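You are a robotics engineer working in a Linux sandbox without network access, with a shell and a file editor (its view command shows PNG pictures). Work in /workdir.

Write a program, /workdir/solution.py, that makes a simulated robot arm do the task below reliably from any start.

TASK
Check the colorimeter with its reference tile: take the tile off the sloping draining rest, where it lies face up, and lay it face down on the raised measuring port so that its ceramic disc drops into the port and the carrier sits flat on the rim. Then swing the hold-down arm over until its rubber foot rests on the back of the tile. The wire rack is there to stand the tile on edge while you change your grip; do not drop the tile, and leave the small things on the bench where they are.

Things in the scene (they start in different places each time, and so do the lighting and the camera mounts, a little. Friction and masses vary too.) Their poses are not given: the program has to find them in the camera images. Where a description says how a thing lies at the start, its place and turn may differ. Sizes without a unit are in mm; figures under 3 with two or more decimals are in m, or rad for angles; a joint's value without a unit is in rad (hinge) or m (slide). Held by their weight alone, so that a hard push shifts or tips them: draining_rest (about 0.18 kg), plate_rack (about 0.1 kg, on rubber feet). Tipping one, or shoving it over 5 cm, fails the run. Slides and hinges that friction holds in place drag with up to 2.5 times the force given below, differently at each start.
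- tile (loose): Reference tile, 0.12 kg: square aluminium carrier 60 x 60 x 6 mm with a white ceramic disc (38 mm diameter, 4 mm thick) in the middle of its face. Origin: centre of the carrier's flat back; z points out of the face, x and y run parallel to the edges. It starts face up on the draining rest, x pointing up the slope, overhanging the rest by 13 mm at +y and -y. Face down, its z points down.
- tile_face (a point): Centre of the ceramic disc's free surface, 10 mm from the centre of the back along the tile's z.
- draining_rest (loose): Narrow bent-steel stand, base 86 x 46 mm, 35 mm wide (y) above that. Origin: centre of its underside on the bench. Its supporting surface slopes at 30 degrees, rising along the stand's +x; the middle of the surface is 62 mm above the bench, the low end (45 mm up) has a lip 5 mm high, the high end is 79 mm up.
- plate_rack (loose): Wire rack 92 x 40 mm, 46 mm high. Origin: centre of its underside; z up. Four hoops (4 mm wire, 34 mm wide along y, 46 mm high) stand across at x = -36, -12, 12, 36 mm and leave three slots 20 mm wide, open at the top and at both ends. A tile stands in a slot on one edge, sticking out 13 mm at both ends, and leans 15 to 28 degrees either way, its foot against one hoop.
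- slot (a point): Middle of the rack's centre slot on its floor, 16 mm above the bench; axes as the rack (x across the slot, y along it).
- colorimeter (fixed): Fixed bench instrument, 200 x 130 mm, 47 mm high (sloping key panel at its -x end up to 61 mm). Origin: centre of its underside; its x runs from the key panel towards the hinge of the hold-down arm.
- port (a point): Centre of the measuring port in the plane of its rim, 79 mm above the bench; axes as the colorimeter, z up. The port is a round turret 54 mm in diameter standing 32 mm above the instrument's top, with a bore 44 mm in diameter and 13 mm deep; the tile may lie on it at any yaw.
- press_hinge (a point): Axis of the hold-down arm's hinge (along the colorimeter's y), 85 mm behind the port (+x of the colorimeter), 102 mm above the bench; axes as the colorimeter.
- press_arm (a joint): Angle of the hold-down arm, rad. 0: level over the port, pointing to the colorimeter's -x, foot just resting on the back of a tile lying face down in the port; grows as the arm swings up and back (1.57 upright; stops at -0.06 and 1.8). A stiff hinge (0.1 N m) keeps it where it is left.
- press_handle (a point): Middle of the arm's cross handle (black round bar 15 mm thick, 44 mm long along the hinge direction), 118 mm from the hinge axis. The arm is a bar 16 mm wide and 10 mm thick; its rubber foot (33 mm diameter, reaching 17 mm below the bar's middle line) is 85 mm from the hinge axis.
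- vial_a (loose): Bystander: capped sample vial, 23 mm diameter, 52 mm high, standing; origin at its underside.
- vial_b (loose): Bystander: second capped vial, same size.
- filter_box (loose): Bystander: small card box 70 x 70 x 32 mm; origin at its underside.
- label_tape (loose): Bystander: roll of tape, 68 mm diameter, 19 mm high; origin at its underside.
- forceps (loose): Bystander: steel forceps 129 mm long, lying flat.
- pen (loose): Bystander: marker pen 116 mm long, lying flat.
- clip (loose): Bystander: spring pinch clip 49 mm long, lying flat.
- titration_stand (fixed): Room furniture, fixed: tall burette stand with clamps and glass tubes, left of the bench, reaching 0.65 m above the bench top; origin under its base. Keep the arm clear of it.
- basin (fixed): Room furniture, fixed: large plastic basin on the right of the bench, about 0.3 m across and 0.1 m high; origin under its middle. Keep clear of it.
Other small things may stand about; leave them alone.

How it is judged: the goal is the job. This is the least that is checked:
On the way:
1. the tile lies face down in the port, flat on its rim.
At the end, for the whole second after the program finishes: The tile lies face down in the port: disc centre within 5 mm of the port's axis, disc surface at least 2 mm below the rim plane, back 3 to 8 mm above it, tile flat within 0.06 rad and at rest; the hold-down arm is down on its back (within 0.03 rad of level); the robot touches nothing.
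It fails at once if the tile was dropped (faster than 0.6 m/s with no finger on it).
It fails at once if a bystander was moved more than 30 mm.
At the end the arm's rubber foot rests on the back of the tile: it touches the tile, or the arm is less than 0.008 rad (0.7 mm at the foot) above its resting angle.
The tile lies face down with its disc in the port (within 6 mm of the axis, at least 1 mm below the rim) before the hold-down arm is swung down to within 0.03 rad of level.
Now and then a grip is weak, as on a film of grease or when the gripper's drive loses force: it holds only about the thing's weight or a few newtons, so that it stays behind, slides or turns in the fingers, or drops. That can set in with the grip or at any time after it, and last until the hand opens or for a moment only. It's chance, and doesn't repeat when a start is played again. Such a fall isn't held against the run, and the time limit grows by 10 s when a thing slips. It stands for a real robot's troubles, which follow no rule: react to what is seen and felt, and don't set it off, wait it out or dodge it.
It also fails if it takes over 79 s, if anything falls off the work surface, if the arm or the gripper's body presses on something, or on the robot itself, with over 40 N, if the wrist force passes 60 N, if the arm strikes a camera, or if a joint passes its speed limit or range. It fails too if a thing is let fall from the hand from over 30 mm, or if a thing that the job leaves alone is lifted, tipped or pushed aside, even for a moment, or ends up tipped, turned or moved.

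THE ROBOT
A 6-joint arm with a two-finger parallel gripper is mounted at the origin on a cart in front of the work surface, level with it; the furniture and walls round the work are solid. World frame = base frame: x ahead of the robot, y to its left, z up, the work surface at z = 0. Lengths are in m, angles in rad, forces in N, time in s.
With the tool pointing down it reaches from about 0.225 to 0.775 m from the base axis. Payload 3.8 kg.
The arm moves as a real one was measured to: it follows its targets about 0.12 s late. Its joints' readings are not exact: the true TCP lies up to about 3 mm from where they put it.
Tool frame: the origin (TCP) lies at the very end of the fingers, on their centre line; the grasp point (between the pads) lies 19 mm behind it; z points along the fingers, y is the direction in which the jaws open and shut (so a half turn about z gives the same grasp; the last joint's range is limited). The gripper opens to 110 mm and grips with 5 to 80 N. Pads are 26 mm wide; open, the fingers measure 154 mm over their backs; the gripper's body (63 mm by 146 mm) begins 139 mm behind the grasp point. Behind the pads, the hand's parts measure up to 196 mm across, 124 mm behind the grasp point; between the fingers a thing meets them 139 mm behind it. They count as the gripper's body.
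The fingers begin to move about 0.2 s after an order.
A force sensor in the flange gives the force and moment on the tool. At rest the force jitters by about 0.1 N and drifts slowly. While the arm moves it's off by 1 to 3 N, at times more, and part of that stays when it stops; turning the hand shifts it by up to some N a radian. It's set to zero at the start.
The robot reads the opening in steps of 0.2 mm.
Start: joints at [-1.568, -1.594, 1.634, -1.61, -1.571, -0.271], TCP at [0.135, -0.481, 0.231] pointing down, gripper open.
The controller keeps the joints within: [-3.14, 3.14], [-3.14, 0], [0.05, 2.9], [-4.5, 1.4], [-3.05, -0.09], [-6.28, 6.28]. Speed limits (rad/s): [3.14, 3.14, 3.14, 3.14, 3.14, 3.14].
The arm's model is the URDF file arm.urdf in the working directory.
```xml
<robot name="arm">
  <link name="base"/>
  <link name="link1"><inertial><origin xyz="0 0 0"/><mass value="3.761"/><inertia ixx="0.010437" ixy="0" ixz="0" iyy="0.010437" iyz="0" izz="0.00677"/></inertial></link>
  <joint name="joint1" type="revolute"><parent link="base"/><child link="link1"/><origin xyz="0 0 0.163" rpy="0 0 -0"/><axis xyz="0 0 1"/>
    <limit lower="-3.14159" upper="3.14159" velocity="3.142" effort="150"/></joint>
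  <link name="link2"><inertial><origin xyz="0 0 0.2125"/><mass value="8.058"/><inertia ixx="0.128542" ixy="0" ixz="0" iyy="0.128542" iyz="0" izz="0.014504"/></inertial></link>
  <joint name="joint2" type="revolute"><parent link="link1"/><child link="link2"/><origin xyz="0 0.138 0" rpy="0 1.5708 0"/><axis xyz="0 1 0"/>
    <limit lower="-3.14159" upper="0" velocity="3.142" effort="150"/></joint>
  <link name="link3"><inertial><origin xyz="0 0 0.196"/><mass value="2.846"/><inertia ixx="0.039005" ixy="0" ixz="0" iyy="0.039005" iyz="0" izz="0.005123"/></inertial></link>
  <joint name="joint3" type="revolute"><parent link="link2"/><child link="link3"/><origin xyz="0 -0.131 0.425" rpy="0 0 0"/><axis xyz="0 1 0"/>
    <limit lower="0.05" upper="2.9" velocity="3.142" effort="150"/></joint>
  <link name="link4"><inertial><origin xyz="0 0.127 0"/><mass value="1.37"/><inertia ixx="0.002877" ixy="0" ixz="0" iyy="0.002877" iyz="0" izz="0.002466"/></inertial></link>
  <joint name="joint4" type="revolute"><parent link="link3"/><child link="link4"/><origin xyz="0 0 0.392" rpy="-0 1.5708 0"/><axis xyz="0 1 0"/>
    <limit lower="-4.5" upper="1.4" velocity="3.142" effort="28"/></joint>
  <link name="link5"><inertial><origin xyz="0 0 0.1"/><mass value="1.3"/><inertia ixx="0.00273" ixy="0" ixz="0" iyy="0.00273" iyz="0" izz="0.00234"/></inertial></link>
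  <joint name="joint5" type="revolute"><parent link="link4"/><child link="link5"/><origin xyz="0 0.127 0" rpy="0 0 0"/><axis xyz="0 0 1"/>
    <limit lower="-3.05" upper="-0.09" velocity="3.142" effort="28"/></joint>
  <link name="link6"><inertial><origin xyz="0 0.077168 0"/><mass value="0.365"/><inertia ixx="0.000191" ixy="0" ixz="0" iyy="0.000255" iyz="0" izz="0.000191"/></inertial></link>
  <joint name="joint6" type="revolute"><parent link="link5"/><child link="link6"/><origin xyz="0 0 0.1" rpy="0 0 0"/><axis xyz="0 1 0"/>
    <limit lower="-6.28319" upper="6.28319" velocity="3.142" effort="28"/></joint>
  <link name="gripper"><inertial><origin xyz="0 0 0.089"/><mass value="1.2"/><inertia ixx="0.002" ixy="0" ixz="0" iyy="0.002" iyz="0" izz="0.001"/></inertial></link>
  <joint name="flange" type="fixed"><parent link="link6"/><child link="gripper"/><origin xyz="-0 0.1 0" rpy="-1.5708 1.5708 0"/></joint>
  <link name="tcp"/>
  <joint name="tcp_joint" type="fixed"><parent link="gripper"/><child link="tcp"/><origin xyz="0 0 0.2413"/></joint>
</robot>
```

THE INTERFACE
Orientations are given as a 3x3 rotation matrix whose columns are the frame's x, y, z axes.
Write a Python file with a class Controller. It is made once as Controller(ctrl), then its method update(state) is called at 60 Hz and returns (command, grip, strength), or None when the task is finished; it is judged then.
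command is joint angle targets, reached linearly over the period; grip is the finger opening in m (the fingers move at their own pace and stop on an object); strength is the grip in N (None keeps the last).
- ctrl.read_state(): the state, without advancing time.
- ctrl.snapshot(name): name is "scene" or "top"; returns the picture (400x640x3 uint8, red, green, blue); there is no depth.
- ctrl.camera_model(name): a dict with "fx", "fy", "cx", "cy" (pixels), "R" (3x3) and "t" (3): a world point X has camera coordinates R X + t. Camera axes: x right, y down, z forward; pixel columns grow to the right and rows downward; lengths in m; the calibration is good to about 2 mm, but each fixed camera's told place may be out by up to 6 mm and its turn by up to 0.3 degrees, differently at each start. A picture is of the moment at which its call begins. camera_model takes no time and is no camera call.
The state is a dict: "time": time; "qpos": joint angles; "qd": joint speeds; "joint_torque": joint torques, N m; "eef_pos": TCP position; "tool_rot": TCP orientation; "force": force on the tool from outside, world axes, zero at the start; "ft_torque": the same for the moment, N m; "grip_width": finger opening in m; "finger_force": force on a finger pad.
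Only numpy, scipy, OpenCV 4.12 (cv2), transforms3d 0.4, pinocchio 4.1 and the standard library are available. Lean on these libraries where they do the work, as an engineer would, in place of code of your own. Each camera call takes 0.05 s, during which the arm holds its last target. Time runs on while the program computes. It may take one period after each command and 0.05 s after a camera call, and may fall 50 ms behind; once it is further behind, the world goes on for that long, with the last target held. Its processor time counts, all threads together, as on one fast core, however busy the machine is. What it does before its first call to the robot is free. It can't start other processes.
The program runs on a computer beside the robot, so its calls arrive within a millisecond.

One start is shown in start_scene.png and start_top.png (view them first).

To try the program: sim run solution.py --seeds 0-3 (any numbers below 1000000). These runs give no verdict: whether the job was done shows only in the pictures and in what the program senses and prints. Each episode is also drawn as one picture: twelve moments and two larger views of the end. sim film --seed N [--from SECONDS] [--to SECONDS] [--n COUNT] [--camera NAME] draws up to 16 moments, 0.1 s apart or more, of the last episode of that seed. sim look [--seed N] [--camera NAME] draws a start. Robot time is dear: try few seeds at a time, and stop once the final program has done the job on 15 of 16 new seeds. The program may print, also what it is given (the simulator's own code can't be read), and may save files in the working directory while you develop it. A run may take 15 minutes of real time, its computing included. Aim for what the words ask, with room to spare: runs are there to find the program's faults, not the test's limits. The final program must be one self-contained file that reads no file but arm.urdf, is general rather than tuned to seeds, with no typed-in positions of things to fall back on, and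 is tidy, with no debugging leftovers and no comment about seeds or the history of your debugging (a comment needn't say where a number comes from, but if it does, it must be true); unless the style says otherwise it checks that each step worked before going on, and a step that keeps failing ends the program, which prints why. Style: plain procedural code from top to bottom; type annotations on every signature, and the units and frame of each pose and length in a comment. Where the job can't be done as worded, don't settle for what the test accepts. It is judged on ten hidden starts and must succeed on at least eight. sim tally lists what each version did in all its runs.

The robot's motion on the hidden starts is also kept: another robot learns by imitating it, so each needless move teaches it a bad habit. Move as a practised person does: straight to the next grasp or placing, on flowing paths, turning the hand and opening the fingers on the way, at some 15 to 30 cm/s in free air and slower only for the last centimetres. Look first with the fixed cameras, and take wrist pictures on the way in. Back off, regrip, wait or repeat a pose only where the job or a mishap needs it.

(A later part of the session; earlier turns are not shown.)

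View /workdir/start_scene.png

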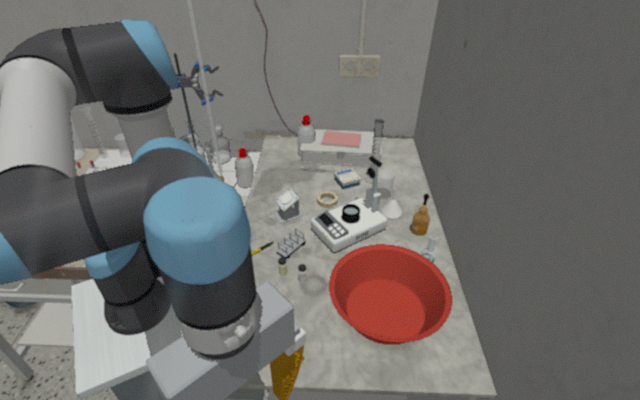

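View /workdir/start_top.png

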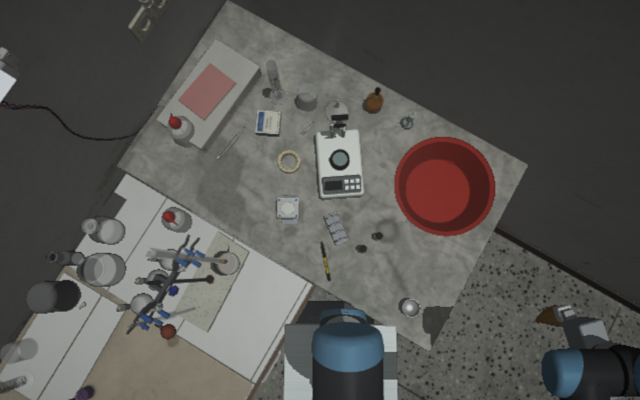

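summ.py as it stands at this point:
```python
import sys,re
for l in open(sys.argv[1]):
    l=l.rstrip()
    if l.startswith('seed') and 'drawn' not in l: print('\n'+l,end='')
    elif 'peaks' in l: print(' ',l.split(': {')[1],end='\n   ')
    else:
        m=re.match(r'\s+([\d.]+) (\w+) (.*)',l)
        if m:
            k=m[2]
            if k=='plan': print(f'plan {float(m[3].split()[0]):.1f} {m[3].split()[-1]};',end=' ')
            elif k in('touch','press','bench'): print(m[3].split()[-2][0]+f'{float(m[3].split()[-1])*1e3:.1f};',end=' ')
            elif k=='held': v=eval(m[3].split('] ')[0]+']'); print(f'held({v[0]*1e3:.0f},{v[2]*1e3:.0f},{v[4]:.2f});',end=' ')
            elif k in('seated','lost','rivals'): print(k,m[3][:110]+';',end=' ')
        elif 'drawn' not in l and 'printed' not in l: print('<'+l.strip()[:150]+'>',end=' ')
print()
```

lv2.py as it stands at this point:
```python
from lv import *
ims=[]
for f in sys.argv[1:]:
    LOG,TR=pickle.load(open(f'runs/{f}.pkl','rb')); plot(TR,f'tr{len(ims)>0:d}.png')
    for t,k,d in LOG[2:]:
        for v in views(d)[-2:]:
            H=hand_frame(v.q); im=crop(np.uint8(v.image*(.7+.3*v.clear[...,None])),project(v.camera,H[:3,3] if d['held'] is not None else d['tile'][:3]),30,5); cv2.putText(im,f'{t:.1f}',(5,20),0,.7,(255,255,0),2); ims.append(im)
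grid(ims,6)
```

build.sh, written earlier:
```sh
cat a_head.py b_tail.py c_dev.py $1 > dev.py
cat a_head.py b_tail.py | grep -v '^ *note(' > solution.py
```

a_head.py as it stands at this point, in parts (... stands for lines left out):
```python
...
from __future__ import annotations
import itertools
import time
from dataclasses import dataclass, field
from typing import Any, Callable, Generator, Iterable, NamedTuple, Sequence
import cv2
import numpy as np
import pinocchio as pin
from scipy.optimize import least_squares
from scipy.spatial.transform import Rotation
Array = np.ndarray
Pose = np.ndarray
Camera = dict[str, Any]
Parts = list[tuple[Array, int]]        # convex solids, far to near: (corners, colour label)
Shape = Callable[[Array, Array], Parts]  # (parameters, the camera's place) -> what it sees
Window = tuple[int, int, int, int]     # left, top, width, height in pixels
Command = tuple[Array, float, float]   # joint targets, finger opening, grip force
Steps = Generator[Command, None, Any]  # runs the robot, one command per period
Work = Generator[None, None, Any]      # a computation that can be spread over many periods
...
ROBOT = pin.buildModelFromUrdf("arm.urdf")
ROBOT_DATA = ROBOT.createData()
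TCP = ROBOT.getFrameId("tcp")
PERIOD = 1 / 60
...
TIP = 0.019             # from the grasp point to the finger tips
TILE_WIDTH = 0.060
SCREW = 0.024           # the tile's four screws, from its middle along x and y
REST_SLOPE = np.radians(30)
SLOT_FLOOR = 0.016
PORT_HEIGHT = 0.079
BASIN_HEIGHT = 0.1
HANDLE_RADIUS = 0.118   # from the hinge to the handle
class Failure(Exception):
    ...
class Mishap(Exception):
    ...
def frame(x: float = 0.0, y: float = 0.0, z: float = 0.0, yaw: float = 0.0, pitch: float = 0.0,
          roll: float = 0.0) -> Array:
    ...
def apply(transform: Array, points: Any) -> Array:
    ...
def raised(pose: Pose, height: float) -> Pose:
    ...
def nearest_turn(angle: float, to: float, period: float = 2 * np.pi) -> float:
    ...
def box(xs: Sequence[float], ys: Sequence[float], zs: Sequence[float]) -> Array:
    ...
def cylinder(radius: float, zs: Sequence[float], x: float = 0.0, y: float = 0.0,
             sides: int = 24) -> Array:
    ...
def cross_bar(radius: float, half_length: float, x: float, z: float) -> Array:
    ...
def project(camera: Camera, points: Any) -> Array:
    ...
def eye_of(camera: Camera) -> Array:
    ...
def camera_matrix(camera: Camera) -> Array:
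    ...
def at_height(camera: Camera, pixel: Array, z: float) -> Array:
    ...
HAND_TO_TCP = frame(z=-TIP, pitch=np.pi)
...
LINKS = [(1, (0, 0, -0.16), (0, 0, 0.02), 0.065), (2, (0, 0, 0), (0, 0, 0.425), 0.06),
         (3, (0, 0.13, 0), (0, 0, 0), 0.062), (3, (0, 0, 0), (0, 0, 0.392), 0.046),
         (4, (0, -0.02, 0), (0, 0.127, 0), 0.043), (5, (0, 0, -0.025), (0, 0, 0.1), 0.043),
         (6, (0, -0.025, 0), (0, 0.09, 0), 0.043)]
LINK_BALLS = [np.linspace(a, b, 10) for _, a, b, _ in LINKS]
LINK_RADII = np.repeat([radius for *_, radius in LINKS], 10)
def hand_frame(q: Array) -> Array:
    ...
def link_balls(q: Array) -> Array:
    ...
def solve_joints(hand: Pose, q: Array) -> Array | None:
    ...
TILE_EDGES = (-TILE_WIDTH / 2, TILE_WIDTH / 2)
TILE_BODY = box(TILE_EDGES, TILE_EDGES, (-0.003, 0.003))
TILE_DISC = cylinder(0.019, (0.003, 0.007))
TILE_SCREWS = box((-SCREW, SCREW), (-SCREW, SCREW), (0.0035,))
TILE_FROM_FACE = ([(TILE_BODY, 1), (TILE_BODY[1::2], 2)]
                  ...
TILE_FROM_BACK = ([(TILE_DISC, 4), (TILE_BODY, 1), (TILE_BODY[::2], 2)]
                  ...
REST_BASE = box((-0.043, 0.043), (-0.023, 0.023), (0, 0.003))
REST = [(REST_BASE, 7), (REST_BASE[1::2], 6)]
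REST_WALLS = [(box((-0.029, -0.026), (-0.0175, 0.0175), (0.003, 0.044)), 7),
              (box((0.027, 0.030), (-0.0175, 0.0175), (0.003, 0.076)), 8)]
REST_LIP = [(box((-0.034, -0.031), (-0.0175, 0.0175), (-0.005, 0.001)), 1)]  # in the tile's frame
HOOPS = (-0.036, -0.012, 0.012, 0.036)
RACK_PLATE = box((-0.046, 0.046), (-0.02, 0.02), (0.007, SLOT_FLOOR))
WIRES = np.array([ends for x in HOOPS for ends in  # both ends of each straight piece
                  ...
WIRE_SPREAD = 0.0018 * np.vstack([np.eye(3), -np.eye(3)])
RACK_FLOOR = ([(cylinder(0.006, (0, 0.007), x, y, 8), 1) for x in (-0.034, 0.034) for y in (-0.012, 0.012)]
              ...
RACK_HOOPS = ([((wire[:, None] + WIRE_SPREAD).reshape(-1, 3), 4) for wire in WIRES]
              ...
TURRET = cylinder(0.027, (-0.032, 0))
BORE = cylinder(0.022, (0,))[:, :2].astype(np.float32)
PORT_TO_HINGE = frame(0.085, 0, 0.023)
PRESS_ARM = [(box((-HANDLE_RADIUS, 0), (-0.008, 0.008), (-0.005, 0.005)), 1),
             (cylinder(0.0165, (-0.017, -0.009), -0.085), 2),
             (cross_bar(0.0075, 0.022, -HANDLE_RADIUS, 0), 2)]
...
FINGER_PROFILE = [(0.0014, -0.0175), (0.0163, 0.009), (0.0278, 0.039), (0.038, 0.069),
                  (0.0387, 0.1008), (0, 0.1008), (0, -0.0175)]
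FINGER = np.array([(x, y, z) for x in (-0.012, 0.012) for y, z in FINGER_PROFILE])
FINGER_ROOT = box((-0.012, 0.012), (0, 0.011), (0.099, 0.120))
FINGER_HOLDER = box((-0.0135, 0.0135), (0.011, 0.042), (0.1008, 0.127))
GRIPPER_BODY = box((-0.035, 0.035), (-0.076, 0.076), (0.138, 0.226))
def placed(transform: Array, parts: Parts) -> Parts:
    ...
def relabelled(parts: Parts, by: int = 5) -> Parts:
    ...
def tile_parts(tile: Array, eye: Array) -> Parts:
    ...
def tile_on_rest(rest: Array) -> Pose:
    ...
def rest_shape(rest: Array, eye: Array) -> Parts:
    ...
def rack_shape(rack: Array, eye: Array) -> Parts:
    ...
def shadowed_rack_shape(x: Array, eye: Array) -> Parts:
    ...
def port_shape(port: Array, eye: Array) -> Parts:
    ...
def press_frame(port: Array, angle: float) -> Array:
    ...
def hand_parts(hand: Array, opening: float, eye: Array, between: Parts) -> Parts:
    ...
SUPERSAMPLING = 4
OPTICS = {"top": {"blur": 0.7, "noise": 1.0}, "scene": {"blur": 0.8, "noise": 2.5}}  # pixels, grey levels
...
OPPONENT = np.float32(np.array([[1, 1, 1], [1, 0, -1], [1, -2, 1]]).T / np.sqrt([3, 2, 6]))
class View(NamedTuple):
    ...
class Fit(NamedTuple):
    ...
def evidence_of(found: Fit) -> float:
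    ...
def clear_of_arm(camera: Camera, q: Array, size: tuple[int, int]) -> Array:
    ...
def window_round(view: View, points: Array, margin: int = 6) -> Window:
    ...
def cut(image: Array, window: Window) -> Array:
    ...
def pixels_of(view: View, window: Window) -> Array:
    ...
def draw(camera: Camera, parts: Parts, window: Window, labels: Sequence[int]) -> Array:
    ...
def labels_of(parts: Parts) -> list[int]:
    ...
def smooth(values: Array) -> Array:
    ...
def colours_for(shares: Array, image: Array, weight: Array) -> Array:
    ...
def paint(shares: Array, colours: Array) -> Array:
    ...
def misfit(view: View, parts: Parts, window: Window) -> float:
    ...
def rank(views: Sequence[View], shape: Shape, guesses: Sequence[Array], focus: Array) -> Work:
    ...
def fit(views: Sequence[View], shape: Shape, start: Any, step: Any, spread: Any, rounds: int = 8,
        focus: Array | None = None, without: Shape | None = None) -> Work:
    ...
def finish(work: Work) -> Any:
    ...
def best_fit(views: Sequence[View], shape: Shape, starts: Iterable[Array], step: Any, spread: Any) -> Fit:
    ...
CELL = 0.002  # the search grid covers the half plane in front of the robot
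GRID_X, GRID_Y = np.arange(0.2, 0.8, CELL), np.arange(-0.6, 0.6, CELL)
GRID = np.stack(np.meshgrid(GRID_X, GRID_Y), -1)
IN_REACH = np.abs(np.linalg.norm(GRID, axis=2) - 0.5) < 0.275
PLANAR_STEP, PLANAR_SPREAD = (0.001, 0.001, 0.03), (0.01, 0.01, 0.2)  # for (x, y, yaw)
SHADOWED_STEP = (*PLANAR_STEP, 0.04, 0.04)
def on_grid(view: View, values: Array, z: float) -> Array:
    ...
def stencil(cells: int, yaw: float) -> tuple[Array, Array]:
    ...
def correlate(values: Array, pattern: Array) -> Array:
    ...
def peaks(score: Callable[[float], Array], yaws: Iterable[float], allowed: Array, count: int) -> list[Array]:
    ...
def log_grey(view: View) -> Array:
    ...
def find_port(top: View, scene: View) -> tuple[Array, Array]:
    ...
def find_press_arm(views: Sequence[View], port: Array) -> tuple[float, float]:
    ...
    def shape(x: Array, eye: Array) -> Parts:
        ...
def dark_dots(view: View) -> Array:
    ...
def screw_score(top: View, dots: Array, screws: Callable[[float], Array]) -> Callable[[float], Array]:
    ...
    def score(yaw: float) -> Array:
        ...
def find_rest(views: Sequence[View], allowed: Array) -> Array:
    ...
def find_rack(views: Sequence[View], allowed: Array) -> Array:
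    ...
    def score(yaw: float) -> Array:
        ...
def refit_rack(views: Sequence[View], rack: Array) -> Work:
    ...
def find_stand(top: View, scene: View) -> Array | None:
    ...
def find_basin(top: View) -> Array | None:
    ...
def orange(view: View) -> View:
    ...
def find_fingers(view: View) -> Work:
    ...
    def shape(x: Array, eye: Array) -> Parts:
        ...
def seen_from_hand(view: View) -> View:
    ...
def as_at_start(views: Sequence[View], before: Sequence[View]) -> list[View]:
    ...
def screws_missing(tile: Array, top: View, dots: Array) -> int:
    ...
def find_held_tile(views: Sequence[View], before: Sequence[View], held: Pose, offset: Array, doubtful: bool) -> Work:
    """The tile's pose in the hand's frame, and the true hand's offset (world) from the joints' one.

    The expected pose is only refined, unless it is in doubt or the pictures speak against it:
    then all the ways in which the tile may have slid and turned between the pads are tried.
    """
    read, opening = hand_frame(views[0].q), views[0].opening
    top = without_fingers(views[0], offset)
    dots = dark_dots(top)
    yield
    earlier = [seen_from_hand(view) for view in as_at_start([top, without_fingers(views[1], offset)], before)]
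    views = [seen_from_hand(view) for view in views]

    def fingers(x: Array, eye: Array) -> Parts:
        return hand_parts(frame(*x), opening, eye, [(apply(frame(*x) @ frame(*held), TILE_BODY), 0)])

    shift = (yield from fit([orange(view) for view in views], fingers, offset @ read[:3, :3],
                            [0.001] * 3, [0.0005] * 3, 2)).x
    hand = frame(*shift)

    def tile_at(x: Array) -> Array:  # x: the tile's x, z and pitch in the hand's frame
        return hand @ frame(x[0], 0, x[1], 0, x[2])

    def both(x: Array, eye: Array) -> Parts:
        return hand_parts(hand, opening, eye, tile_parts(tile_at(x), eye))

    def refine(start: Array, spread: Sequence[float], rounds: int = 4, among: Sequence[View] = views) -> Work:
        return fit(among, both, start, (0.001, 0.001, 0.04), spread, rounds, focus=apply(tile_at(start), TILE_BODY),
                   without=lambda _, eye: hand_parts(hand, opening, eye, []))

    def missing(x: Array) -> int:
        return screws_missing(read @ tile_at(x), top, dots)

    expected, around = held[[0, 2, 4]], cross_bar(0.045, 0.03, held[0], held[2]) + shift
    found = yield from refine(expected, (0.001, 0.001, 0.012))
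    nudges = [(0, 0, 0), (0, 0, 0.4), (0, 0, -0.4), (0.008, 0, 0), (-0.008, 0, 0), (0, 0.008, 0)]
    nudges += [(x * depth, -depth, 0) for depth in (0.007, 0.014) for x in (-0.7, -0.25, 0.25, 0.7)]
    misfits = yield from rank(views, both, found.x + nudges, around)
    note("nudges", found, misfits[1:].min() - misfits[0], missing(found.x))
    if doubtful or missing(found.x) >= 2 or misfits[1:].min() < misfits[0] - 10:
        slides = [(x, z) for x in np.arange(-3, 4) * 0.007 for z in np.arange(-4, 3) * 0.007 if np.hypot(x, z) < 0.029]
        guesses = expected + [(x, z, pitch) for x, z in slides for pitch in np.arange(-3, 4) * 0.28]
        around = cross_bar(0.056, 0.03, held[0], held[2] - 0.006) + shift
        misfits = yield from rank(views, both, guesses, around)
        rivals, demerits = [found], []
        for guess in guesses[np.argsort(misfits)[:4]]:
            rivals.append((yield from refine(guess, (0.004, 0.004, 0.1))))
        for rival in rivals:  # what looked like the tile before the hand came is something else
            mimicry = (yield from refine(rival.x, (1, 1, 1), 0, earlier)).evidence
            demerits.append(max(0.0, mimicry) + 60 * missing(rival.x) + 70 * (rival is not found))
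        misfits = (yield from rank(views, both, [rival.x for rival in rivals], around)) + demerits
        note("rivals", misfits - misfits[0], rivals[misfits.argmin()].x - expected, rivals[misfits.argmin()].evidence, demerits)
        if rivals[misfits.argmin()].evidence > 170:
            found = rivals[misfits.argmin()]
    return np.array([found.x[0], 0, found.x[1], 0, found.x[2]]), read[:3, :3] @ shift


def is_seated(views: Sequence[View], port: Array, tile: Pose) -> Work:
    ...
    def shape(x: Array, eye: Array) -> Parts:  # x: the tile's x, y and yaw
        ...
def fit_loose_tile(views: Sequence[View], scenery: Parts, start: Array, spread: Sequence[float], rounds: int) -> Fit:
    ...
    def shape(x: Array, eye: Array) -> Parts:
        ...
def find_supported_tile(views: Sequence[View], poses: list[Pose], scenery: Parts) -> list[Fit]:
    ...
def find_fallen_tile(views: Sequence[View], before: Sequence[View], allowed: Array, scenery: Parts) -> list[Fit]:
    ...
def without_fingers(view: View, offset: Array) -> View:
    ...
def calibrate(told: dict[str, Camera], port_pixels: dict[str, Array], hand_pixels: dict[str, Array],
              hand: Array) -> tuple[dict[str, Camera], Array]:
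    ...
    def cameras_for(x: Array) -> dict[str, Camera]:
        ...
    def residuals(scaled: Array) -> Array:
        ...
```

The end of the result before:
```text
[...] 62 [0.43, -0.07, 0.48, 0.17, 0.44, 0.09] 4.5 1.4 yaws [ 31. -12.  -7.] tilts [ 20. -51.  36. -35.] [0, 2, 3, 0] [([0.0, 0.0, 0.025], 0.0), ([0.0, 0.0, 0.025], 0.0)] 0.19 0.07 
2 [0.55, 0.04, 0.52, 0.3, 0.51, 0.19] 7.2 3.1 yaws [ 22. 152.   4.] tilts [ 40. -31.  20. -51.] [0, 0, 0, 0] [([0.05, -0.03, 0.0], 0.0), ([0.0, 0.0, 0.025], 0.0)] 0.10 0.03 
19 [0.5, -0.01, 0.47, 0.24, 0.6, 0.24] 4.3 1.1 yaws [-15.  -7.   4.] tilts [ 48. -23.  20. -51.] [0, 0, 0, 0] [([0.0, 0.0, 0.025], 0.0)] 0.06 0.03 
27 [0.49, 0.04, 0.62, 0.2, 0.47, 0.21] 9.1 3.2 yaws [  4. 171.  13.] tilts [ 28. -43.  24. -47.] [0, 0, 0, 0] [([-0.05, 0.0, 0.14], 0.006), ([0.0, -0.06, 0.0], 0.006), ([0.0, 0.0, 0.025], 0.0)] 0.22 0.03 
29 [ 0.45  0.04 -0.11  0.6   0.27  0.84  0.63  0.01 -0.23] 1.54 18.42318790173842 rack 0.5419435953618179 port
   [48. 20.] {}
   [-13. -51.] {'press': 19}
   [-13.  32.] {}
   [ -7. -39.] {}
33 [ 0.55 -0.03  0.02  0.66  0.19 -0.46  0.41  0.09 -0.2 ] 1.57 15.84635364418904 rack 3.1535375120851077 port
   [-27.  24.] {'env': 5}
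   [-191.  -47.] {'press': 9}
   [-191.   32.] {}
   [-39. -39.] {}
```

```bash
cd /workdir && mkdir -p old && mv runs/* old/ && sim run dev.py --seeds 2,20,23,29,31 > r.txt 2>&1; python summ.py r.txt; head -40 r.txt
```

```text

seed 2: ran (24.06 s, 1.54 s of it while the program computed)  'wrist_N': 7.09, 'joint_speed': 0.62}
   plan 7.3 rack; held(-1,1,0.01); T0.5; plan 3.1 port; held(-2,1,-0.04); T-0.2; seated [0.0001, -0.0004] 504.5059; T-1.5; <Done: the tile is on the port and the hold-down arm rests on it.> <log runs/20265384.pkl> 
seed 20: ran (23.58 s, 3.18 s of it while the program computed)  'wrist_N': 8.46, 'joint_speed': 0.61}
   plan 2.2 rack; rivals [0.0, 92.7383, 44.0669, 39.8545, 114.9148] [-0.0012, -0.0006, 0.0007] 248.0444 (0.0 70.0 70.0 70.0 83.5935); held(-1,-1,0.00); T0.4; plan 0.7 port; held(-1,-1,-0.01); T0.2; seated [0.0007, 0.0004] 547.8047; T-2.0; <Done: the tile is on the port and the hold-down arm rests on it.> <log runs/20253685.pkl> 
seed 23: ran (23.09 s, 2.92 s of it while the program computed)  'wrist_N': 9.59, 'joint_speed': 0.62}
   plan 2.5 rack; rivals [0.0, 32.3635, 33.7421, 45.7001, 25.2629] [-0.0011, 0.0009, -0.0054] 59.1128 (4.0045 258.0712 231.6074 70.0 23; held(-1,1,-0.01); T2.8; plan 0.8 port; held(-2,0,-0.03); T-0.0; seated [0.0002, -0.0002] 452.519; T-1.3; <Done: the tile is on the port and the hold-down arm rests on it.> <log runs/20255356.pkl> 
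seed 29: ran (21.72 s, 1.57 s of it while the program computed)  'wrist_N': 9.61, 'joint_speed': 0.63}
   plan 8.3 rack; held(-2,0,0.00); T1.2; plan 5.3 port; held(-2,2,-0.02); T0.3; seated [0.0013, -0.0005] 689.0679; T-1.8; <Done: the tile is on the port and the hold-down arm rests on it.> <log runs/20259912.pkl> 
seed 31: ran (24.61 s, 0.96 s of it while the program computed)  'wrist_N': 7.57, 'joint_speed': 0.57}
   plan 9.1 rack; held(-2,0,0.01); T-0.1; plan 3.2 port; held(-4,1,-0.02); F-5.4; seated [-0.0005, -0.0002] 701.5327; T-0.3; <Done: the tile is on the port and the hold-down arm rests on it.> <log runs/20305171.pkl> <5 run> 
seed 2: ran (24.06 s, 1.54 s of it while the program computed)
  peaks (forces smoothed over 0.04 s; joint_speed as a share of its limit): {'wrist_N': 7.09, 'joint_speed': 0.62}
  printed:
    0.00 survey [0.5507, 0.0404, 0.0722] [0.5173, 0.2972, 0.3761] [0.5066, 0.1868, -0.4825] [0.3235, 0.3279] 1.7523
    0.00 plan 7.2791 [0.516, 0.2967, 0.0646, 0.3761, 0.6981] [0.5074, 0.1864, 0.046, 2.6591, -1.7628] rack
    2.61 rack refit [-0.0004, 0.001, -0.0132] 1917.7246
    5.53 calibrated [0.0002, 0.0001, 0.0009] [0.5495, 0.0385, 0.0722] [0.5159, 0.2953, 0.3761] [0.5049, 0.1858, -0.4957]
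    5.89 rack again [0.0003, -0.0001, 0.001] 2448.8682
    6.59 closed 0.0576 25.065
    9.59 nudges Fit([-0.0006, 0.0006, -1.211],398) 140.8545 0
    9.61 held [-0.0006, 0.0, 0.0006, 0.0, 0.0108] [-0.001, -0.0007, 0.0012]
    11.04 touch the rack's floor True 0.0005
    11.29 plan 3.0967 [0.5079, 0.1842, 0.0453, 2.6469, 0.3491] [0.5495, 0.0385, 0.082, 0.0722, -3.1416] port
    12.51 closed 0.057 26.5183
    15.99 nudges Fit([-0.0027, 0.0009, -2.2897],618) 131.3115 0
    16.01 held [-0.0025, 0.0, 0.0008, 0.0, -0.0408] [-0.001, -0.0004, 0.0003]
    17.19 touch the port True -0.0002
    18.14 seated [0.0001, -0.0004] 504.5059
    21.89 press touch True -0.0015
    Done: the tile is on the port and the hold-down arm rests on it.
    log runs/20265384.pkl
seed 20: ran (23.58 s, 3.18 s of it while the program computed)
  peaks (forces smoothed over 0.04 s; joint_speed as a share of its limit): {'wrist_N': 8.46, 'joint_speed': 0.61}
  printed:
    0.00 survey [0.5386, -0.0492, 0.1365] [0.5723, 0.2101, 0.21] [0.4082, 0.1623, 0.2733] [0.3219, 0.3212] 1.7075
    0.00 plan 2.1915 [0.5708, 0.2098, 0.0646, 0.21, 0.6283] [0.4074, 0.162, 0.046, 0.2733, -1.7628] rack
    2.58 rack refit [-0.0004, -0.0001, 0.0088] 792.5132
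    5.30 calibrated [-0.0003, -0.0009, 0.0007] [0.5403, -0.0449, 0.1365] [0.5742, 0.2147, 0.21] [0.4096, 0.1668, 0.2821]
    5.57 rack again [0.0003, 0.0, -0.0052] 1272.7098
    6.37 closed 0.0576 25.0618
    8.40 nudges Fit([-0.0011, -0.0006, -1.1514],248) -16.9355 0
    8.83 rivals [0.0, 92.7383, 44.0669, 39.8545, 114.9148] [-0.0012, -0.0006, 0.0007] 248.0444 (0.0 70.0 70.0 70.0 83.5935)
    8.83 held [-0.0012, 0.0, -0.0006, 0.0, 0.0007] [-0.0002, -0.0012, -0.0002]
    11.90 touch the rack's floor True 0.0004
    12.15 plan 0.6745 [0.4069, 0.166, 0.0453, 0.2769, 0.6283] [0.5403, -0.0449, 0.082, 0.1365, -3.1416] port
    13.67 closed 0.0576 25.7135
    15.83 nudges Fit([-0.001, -0.001, -2.5343],343) 9.0044 0
    15.85 held [-0.0007, 0.0, -0.0012, 0.0, -0.0057] [-0.0003, -0.001, -0.0008]
    17.00 touch the port True 0.0002
    18.12 seated [0.0007, 0.0004] 547.8047
```

```bash
cd /workdir && grep drawn r.txt | head; OMP_NUM_THREADS=1 python lv2.py 20305171 20253685 20255356; sed -n '/^seed 31/,$p' r.txt
```

View /workdir/tr0.png

View /workdir/v.png

```text
seed 2 drawn, picture: /workdir/pics/film_83_2.png
seed 20 drawn, picture: /workdir/pics/film_83_20.png
seed 23 drawn, picture: /workdir/pics/film_83_23.png
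seed 29 drawn, picture: /workdir/pics/film_83_29.png
seed 31 drawn, picture: /workdir/pics/film_83_31.png
seed 31: ran (24.61 s, 0.96 s of it while the program computed)
  peaks (forces smoothed over 0.04 s; joint_speed as a share of its limit): {'wrist_N': 7.57, 'joint_speed': 0.57}
  printed:
    0.00 survey [0.4858, 0.0424, -0.1181] [0.6177, 0.1995, 0.078] [0.4714, 0.2093, -0.1629] [0.3251, 0.3281] 1.5472
    0.00 plan 9.0732 [0.6162, 0.1994, 0.0646, 0.078, 0.4887] [0.4723, 0.2091, 0.046, 2.9787, -1.7628] rack
    1.83 rack refit [0.0006, 0.0001, 0.0044] 1193.0703
    4.85 calibrated [0.0004, -0.0, 0.0015] [0.484, 0.0416, -0.1181] [0.6156, 0.1988, 0.078] [0.47, 0.2084, -0.1585]
    5.13 rack again [0.0001, 0.0001, 0.0033] 1633.4087
    5.98 closed 0.0579 24.8519
    9.52 nudges Fit([-0.0018, 0.0001, -1.0011],669) 120.8398 0
    9.53 held [-0.0018, 0.0, 0.0001, 0.0, 0.0113] [-0.0003, -0.0001, 0.0024]
    11.00 touch the rack's floor True -0.0001
    11.25 plan 3.2334 [0.4731, 0.2081, 0.0453, 2.9864, 0.4189] [0.484, 0.0416, 0.082, 0.2309, -3.1416] port
    12.68 closed 0.0568 26.426
    16.46 nudges Fit([-0.0037, 0.001, -2.3408],702) 194.4336 0
    16.48 held [-0.0035, 0.0, 0.0009, 0.0, -0.0222] [-0.0, 0.0007, 0.0017]
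    18.12 touch the port False -0.0054
    19.16 seated [-0.0005, -0.0002] 701.5327
    22.44 press touch True -0.0003
    Done: the tile is on the port and the hold-down arm rests on it.
    log runs/20305171.pkl
seed 2 drawn, picture: /workdir/pics/film_83_2.png
seed 20 drawn, picture: /workdir/pics/film_83_20.png
seed 23 drawn, picture: /workdir/pics/film_83_23.png
seed 29 drawn, picture: /workdir/pics/film_83_29.png
seed 31 drawn, picture: /workdir/pics/film_83_31.png
5 run
```

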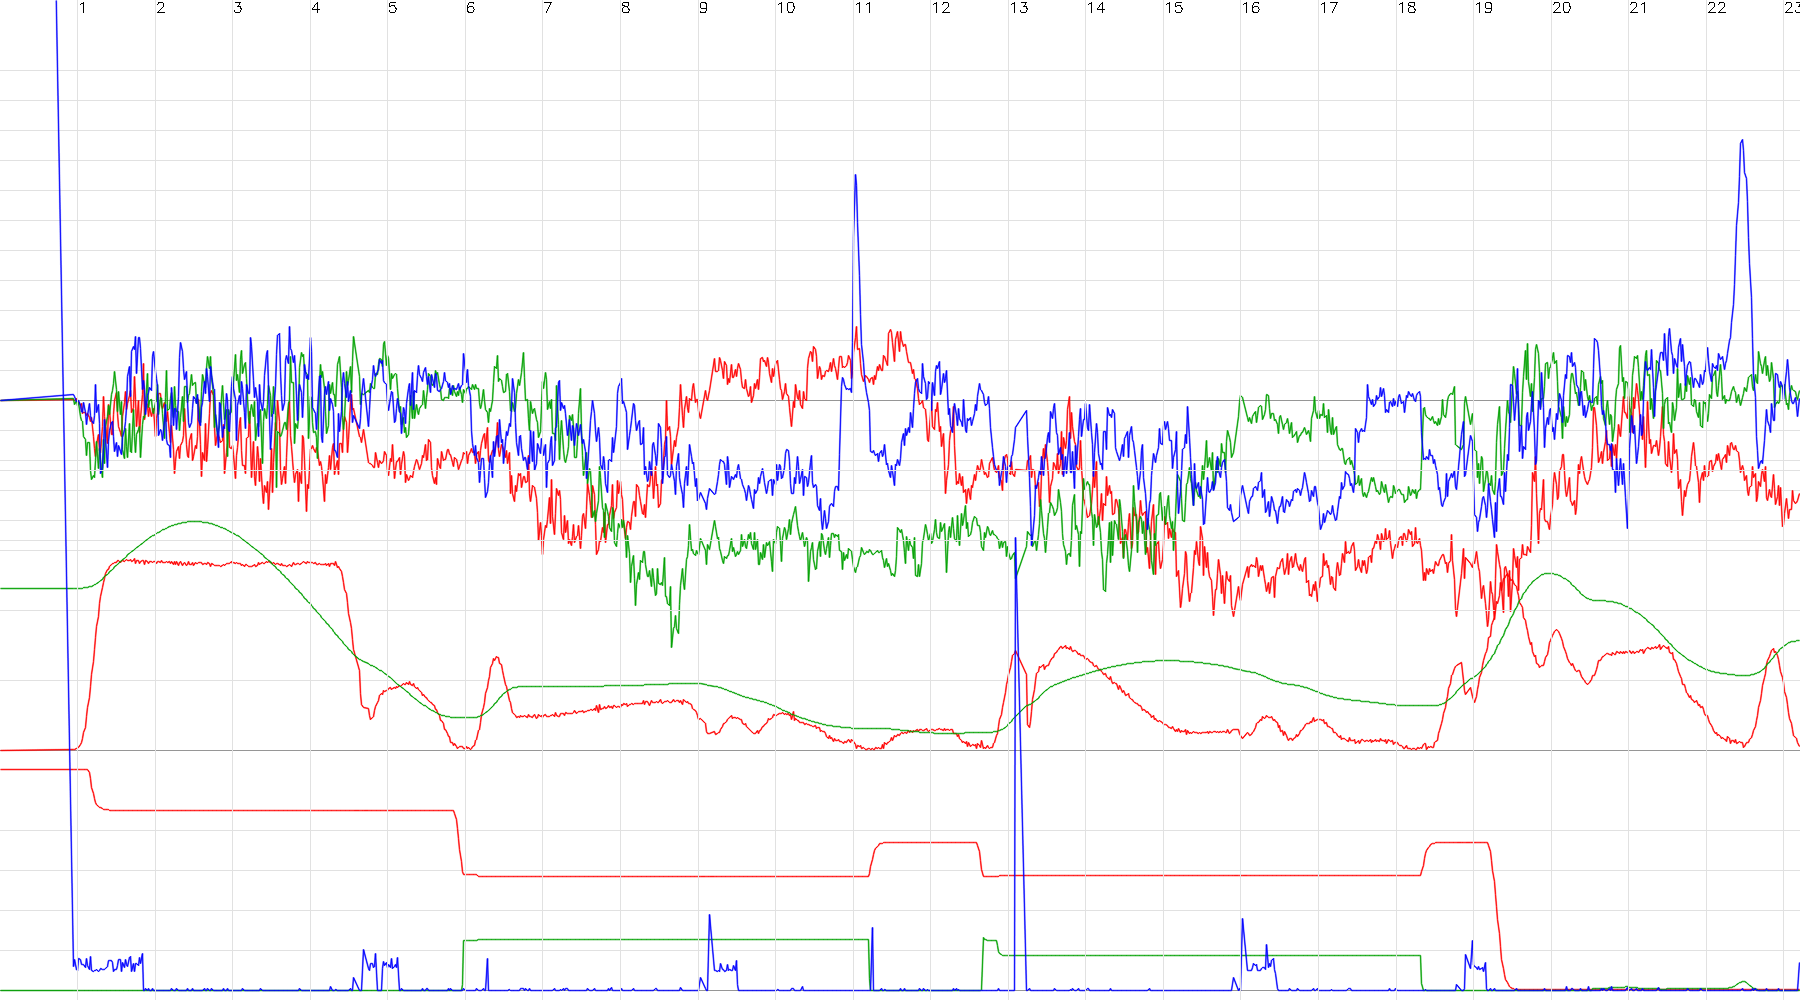

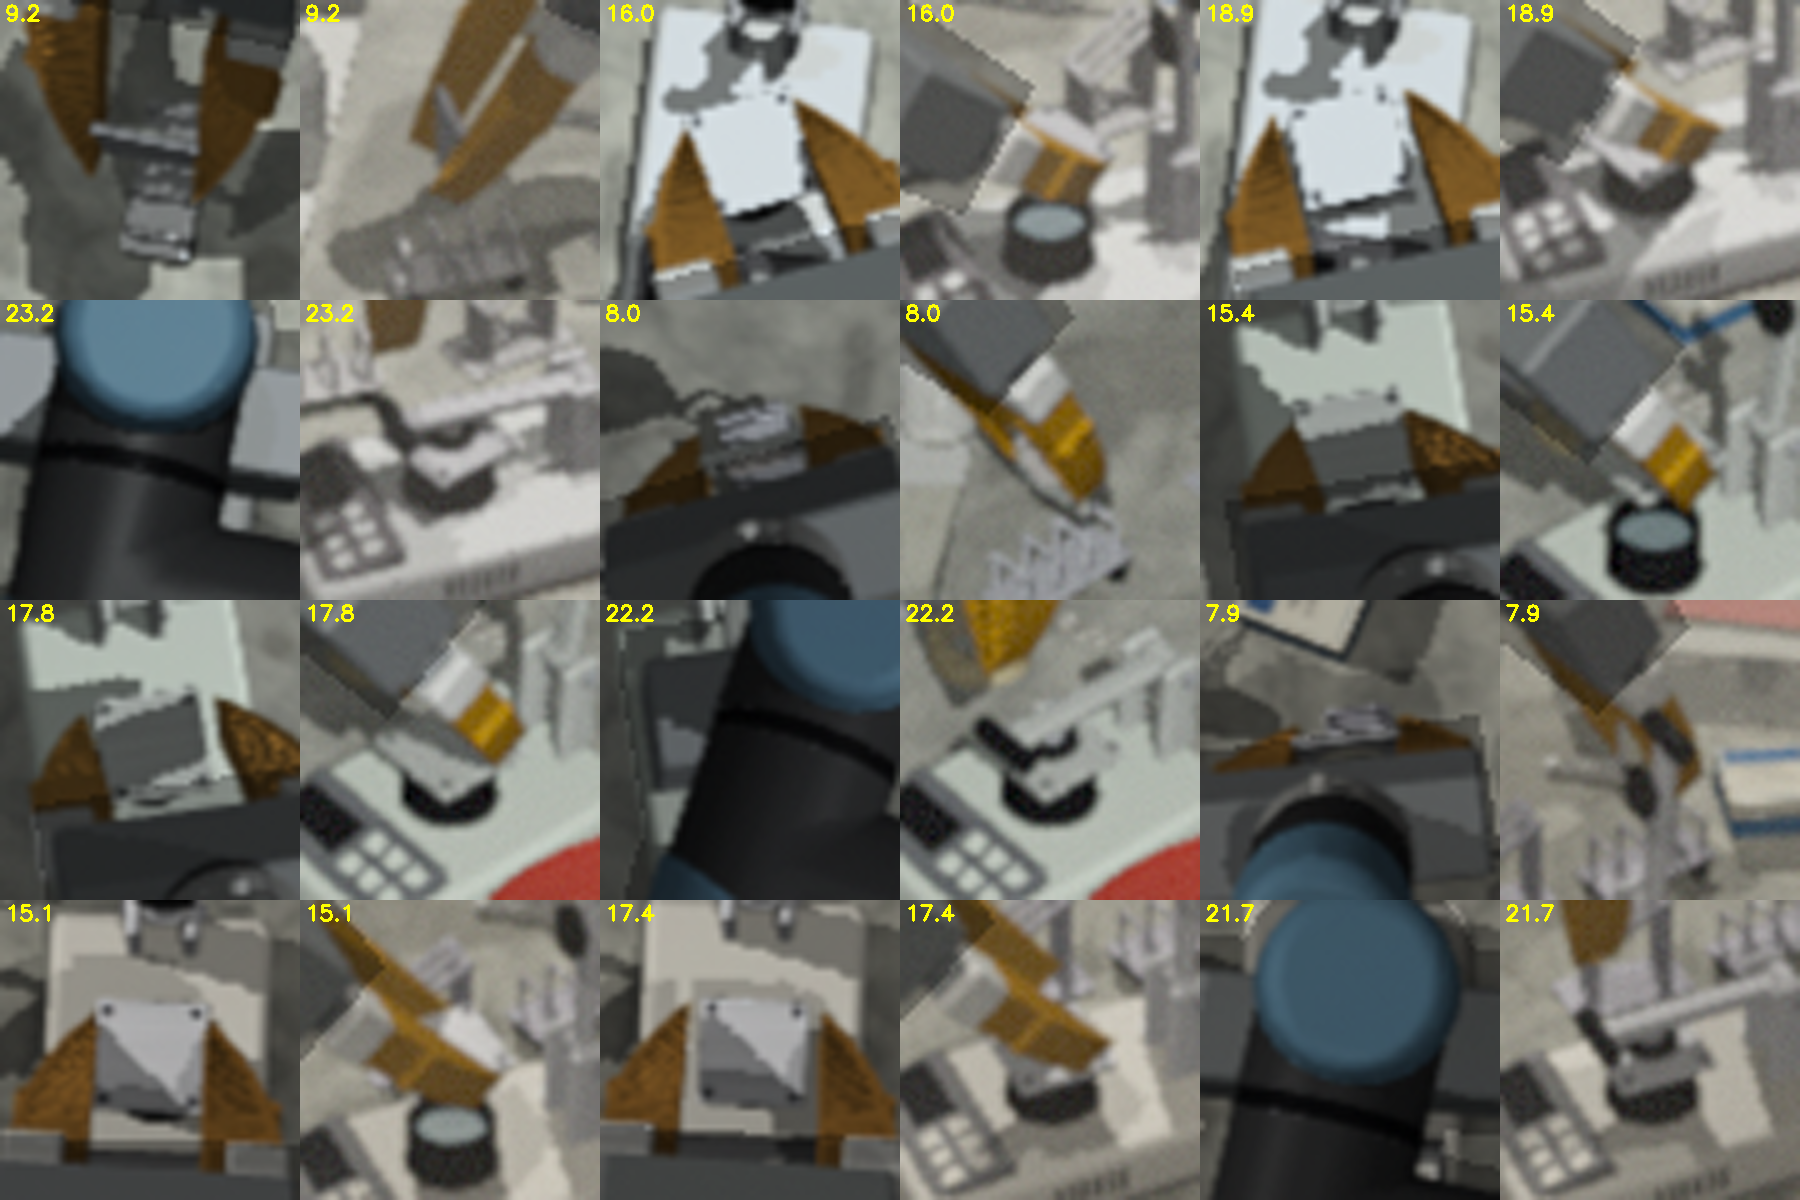

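```bash
cd /workdir && cat > ed4.py <<'E'
a=open('a_head.py').read()
i=a.index("    misfits = yield from rank(views, both, found.x + nudges, around)"); j=a.index("        for rival in rivals:  # what")
a=a[:i]+'''    guesses = found.x + nudges
    misfits = yield from rank(views, both, guesses, around)
    note("nudges", found, misfits[1:].min() - misfits[0], missing(found.x))
    starts = [guesses[i] for i in np.argsort(misfits)[:2] if misfits[i] < misfits[0] - 10]
    if doubtful or missing(found.x) >= 2 or misfits.min() < misfits[0] - 70:
        slides = [(x, z) for x in np.arange(-3, 4) * 0.007 for z in np.arange(-4, 3) * 0.007 if np.hypot(x, z) < 0.029]
        guesses = expected + [(x, z, pitch) for x, z in slides for pitch in np.arange(-3, 4) * 0.28]
        around = cross_bar(0.056, 0.03, held[0], held[2] - 0.006) + shift
        starts = guesses[np.argsort((yield from rank(views, both, guesses, around)))[:4]]
    if len(starts):
        rivals, demerits = [found], []
        for start in starts:
            rivals.append((yield from refine(start, (0.004, 0.004, 0.1))))
'''+a[j:]
open('a_head.py','w').write(a)
E
python ed4.py; sh build.sh; cp old/1823* runs/ 2>/dev/null; export OMP_NUM_THREADS=1; for p in 0 1 2 3; do python t6.py 2 $p > o$p.txt 2>&1 & done; wait; cat o?.txt | cut -c1-220; sh build.sh sabA.py; sim run dev.py --seeds 200,201 > r.txt 2>&1; python summ.py r.txt; grep drawn r.txt
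```

```text
20253685 8.0 [-1.2 -0.6  0.7] [ 0.1 -0.2 -0.9] 248 -17 0 SEARCH 0.34 | S [ -4 -11  -3] (138, -118) S [-2 -2 34] (-107, -284) S [ -4 -10  11] (111, -89)  false gain 0 [-1. -0.  3.] [ 0. 70. 70. 83. 70.]
20253685 15.4 [-0.7 -1.2 -5.7] [-0.1  0.2 -0.6] 343 9 0  0.28 | S [ -16   10 -170] (259, -98) S [ -16   12 -222] (139, -199) S [-17   8   7] (130, -172)  false gain -101 [ -16.   11. -243.] [  0.  70. 106.  70.  70.]
20305171 9.2 [-1.8  0.1 11.3] [-0.7 -0.   0.9] 669 121 0  0.22 | S [-1  0  8] (165, -476) S [-1  0  9] (37, -469) S [0 0 9] (-172, -538)  false gain 0 [-0.  0.  7.] [ 0. 70. 70. 70. 70.]
20305171 16.0 [ -3.5   0.9 -22.2] [ 0.3  0.8 -0.7] 702 194 0  0.27 | S [ -2  -3 -99] (519, -119) S [ -1  -2 -75] (-360, -970) S [ -1  -1 -27] (387, -311)  false gain 0 [ -0.  -0. -38.] [ 0. 70. 70. 70. 70.]
20255356 7.9 [-1.1  0.9 -5.4] [-0.2  0.3 -0.2] 59 -36 0 SEARCH 0.4 | - [-1  9 -7] (80, 3) S [-9 12  0] (0, -59) - [  -2    8 -266] (73, 0)  false gain 0 [-0.  1. -5.] [  1. 253. 229. 207.  70.]
20255356 15.1 [ -1.5   0.3 -30.4] [-0.3  0.7 -1.3] 622 256 0  0.27 | S [ 0  1 47] (334, -120) S [ 1  1 57] (162, -304) S [ 0  1 54] (204, -273)  false gain 0 [ -1.  -1. -36.] [ 0. 70. 70. 70. 70.]
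20259912 8.0 [-2.   0.1  4.8] [ 0.2  1.4 -0.9] 715 209 0  0.28 | S [-2 -4  7] (125, -578) S [-1 -3  2] (1, -386) S [-2 -4  8] (237, -111)  false gain 0 [-1. -1.  5.] [ 0. 70. 70. 70. 70.]
20259912 13.3 [ -1.8   2.2 -19.2] [ 1.3  1.1 -1.7] 943 335 0  0.27 | S [  0  -1 -63] (422, -385) S [  0   0 -45] (192, -572) S [0 0 2] (-90, -513)  false gain 0 [ -0.   0. -12.] [ 60. 130. 130. 130. 130.]
20265384 9.3 [-0.6  0.6 10.8] [-1.2 -0.8  0.3] 398 141 0  0.26 | S [-2 -4 11] (32, -297) S [0 0 1] (36, -233) - [  -4    8 -265] (199, 1)  false gain 0 [-0.  1.  4.] [ 0. 70. 70. 82. 70.]
20265384 15.6 [ -2.5   0.8 -40.8] [ 0.1  0.4 -0.9] 618 131 0  0.27 | S [  -2   -3 -136] (127, -383) S [  -1   -2 -131] (-104, -562) S [  0   0 -50] (-79, -550)  false gain 0 [ -1.  -0. -47.] [ 0. 70. 70. 70. 70.]

seed 200: ran (33.72 s, 3.02 s of it while the program computed)  'wrist_N': 8.3, 'joint_speed': 0.63}
   plan 2.2 rack; <At 7.4 s the tile slipped out of the fingers.> lost Fit([0.6124, 0.2707, 0.0643, -0.1246, -0.5216, -0.0016],1211); plan 2.2 rack; held(-1,1,-0.02); T1.7; plan 0.5 port; <At 18.2 s the tile slipped out of the fingers.> lost Fit([0.5698, 0.1362, 0.045, 0.0845, -1.9083, -0.0006],395); plan 0.5 port; held(-0,0,0.01); F-5.7; seated [-0.0006, -0.0001] 439.04; T-2.1; <Done: the tile is on the port and the hold-down arm rests on it.> <log runs/20462515.pkl> 
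seed 201: ran (32.43 s, 3.15 s of it while the program computed)  'wrist_N': 9.29, 'joint_speed': 0.62}
   plan 2.7 rack; <At 7.1 s the tile slipped out of the fingers.> lost Fit([0.6086, 0.2029, 0.0648, 0.2015, -0.5283, -0.0009],1103); plan 2.6 rack; held(-0,2,-0.00); T3.4; plan 0.6 port; <At 18.4 s the tile slipped out of the fingers.> lost Fit([0.426, 0.1168, 0.045, 0.5072, -1.9121, 0.0001],674); plan 0.6 port; held(-1,-0,0.00); T2.1; seated [0.0004, 0.0003] 510.1536; T-0.6; <Done: the tile is on the port and the hold-down arm rests on it.> <log runs/20444657.pkl> <2 run> 
seed 200 drawn, picture: /workdir/pics/film_85_200.png
seed 201 drawn, picture: /workdir/pics/film_85_201.png
```

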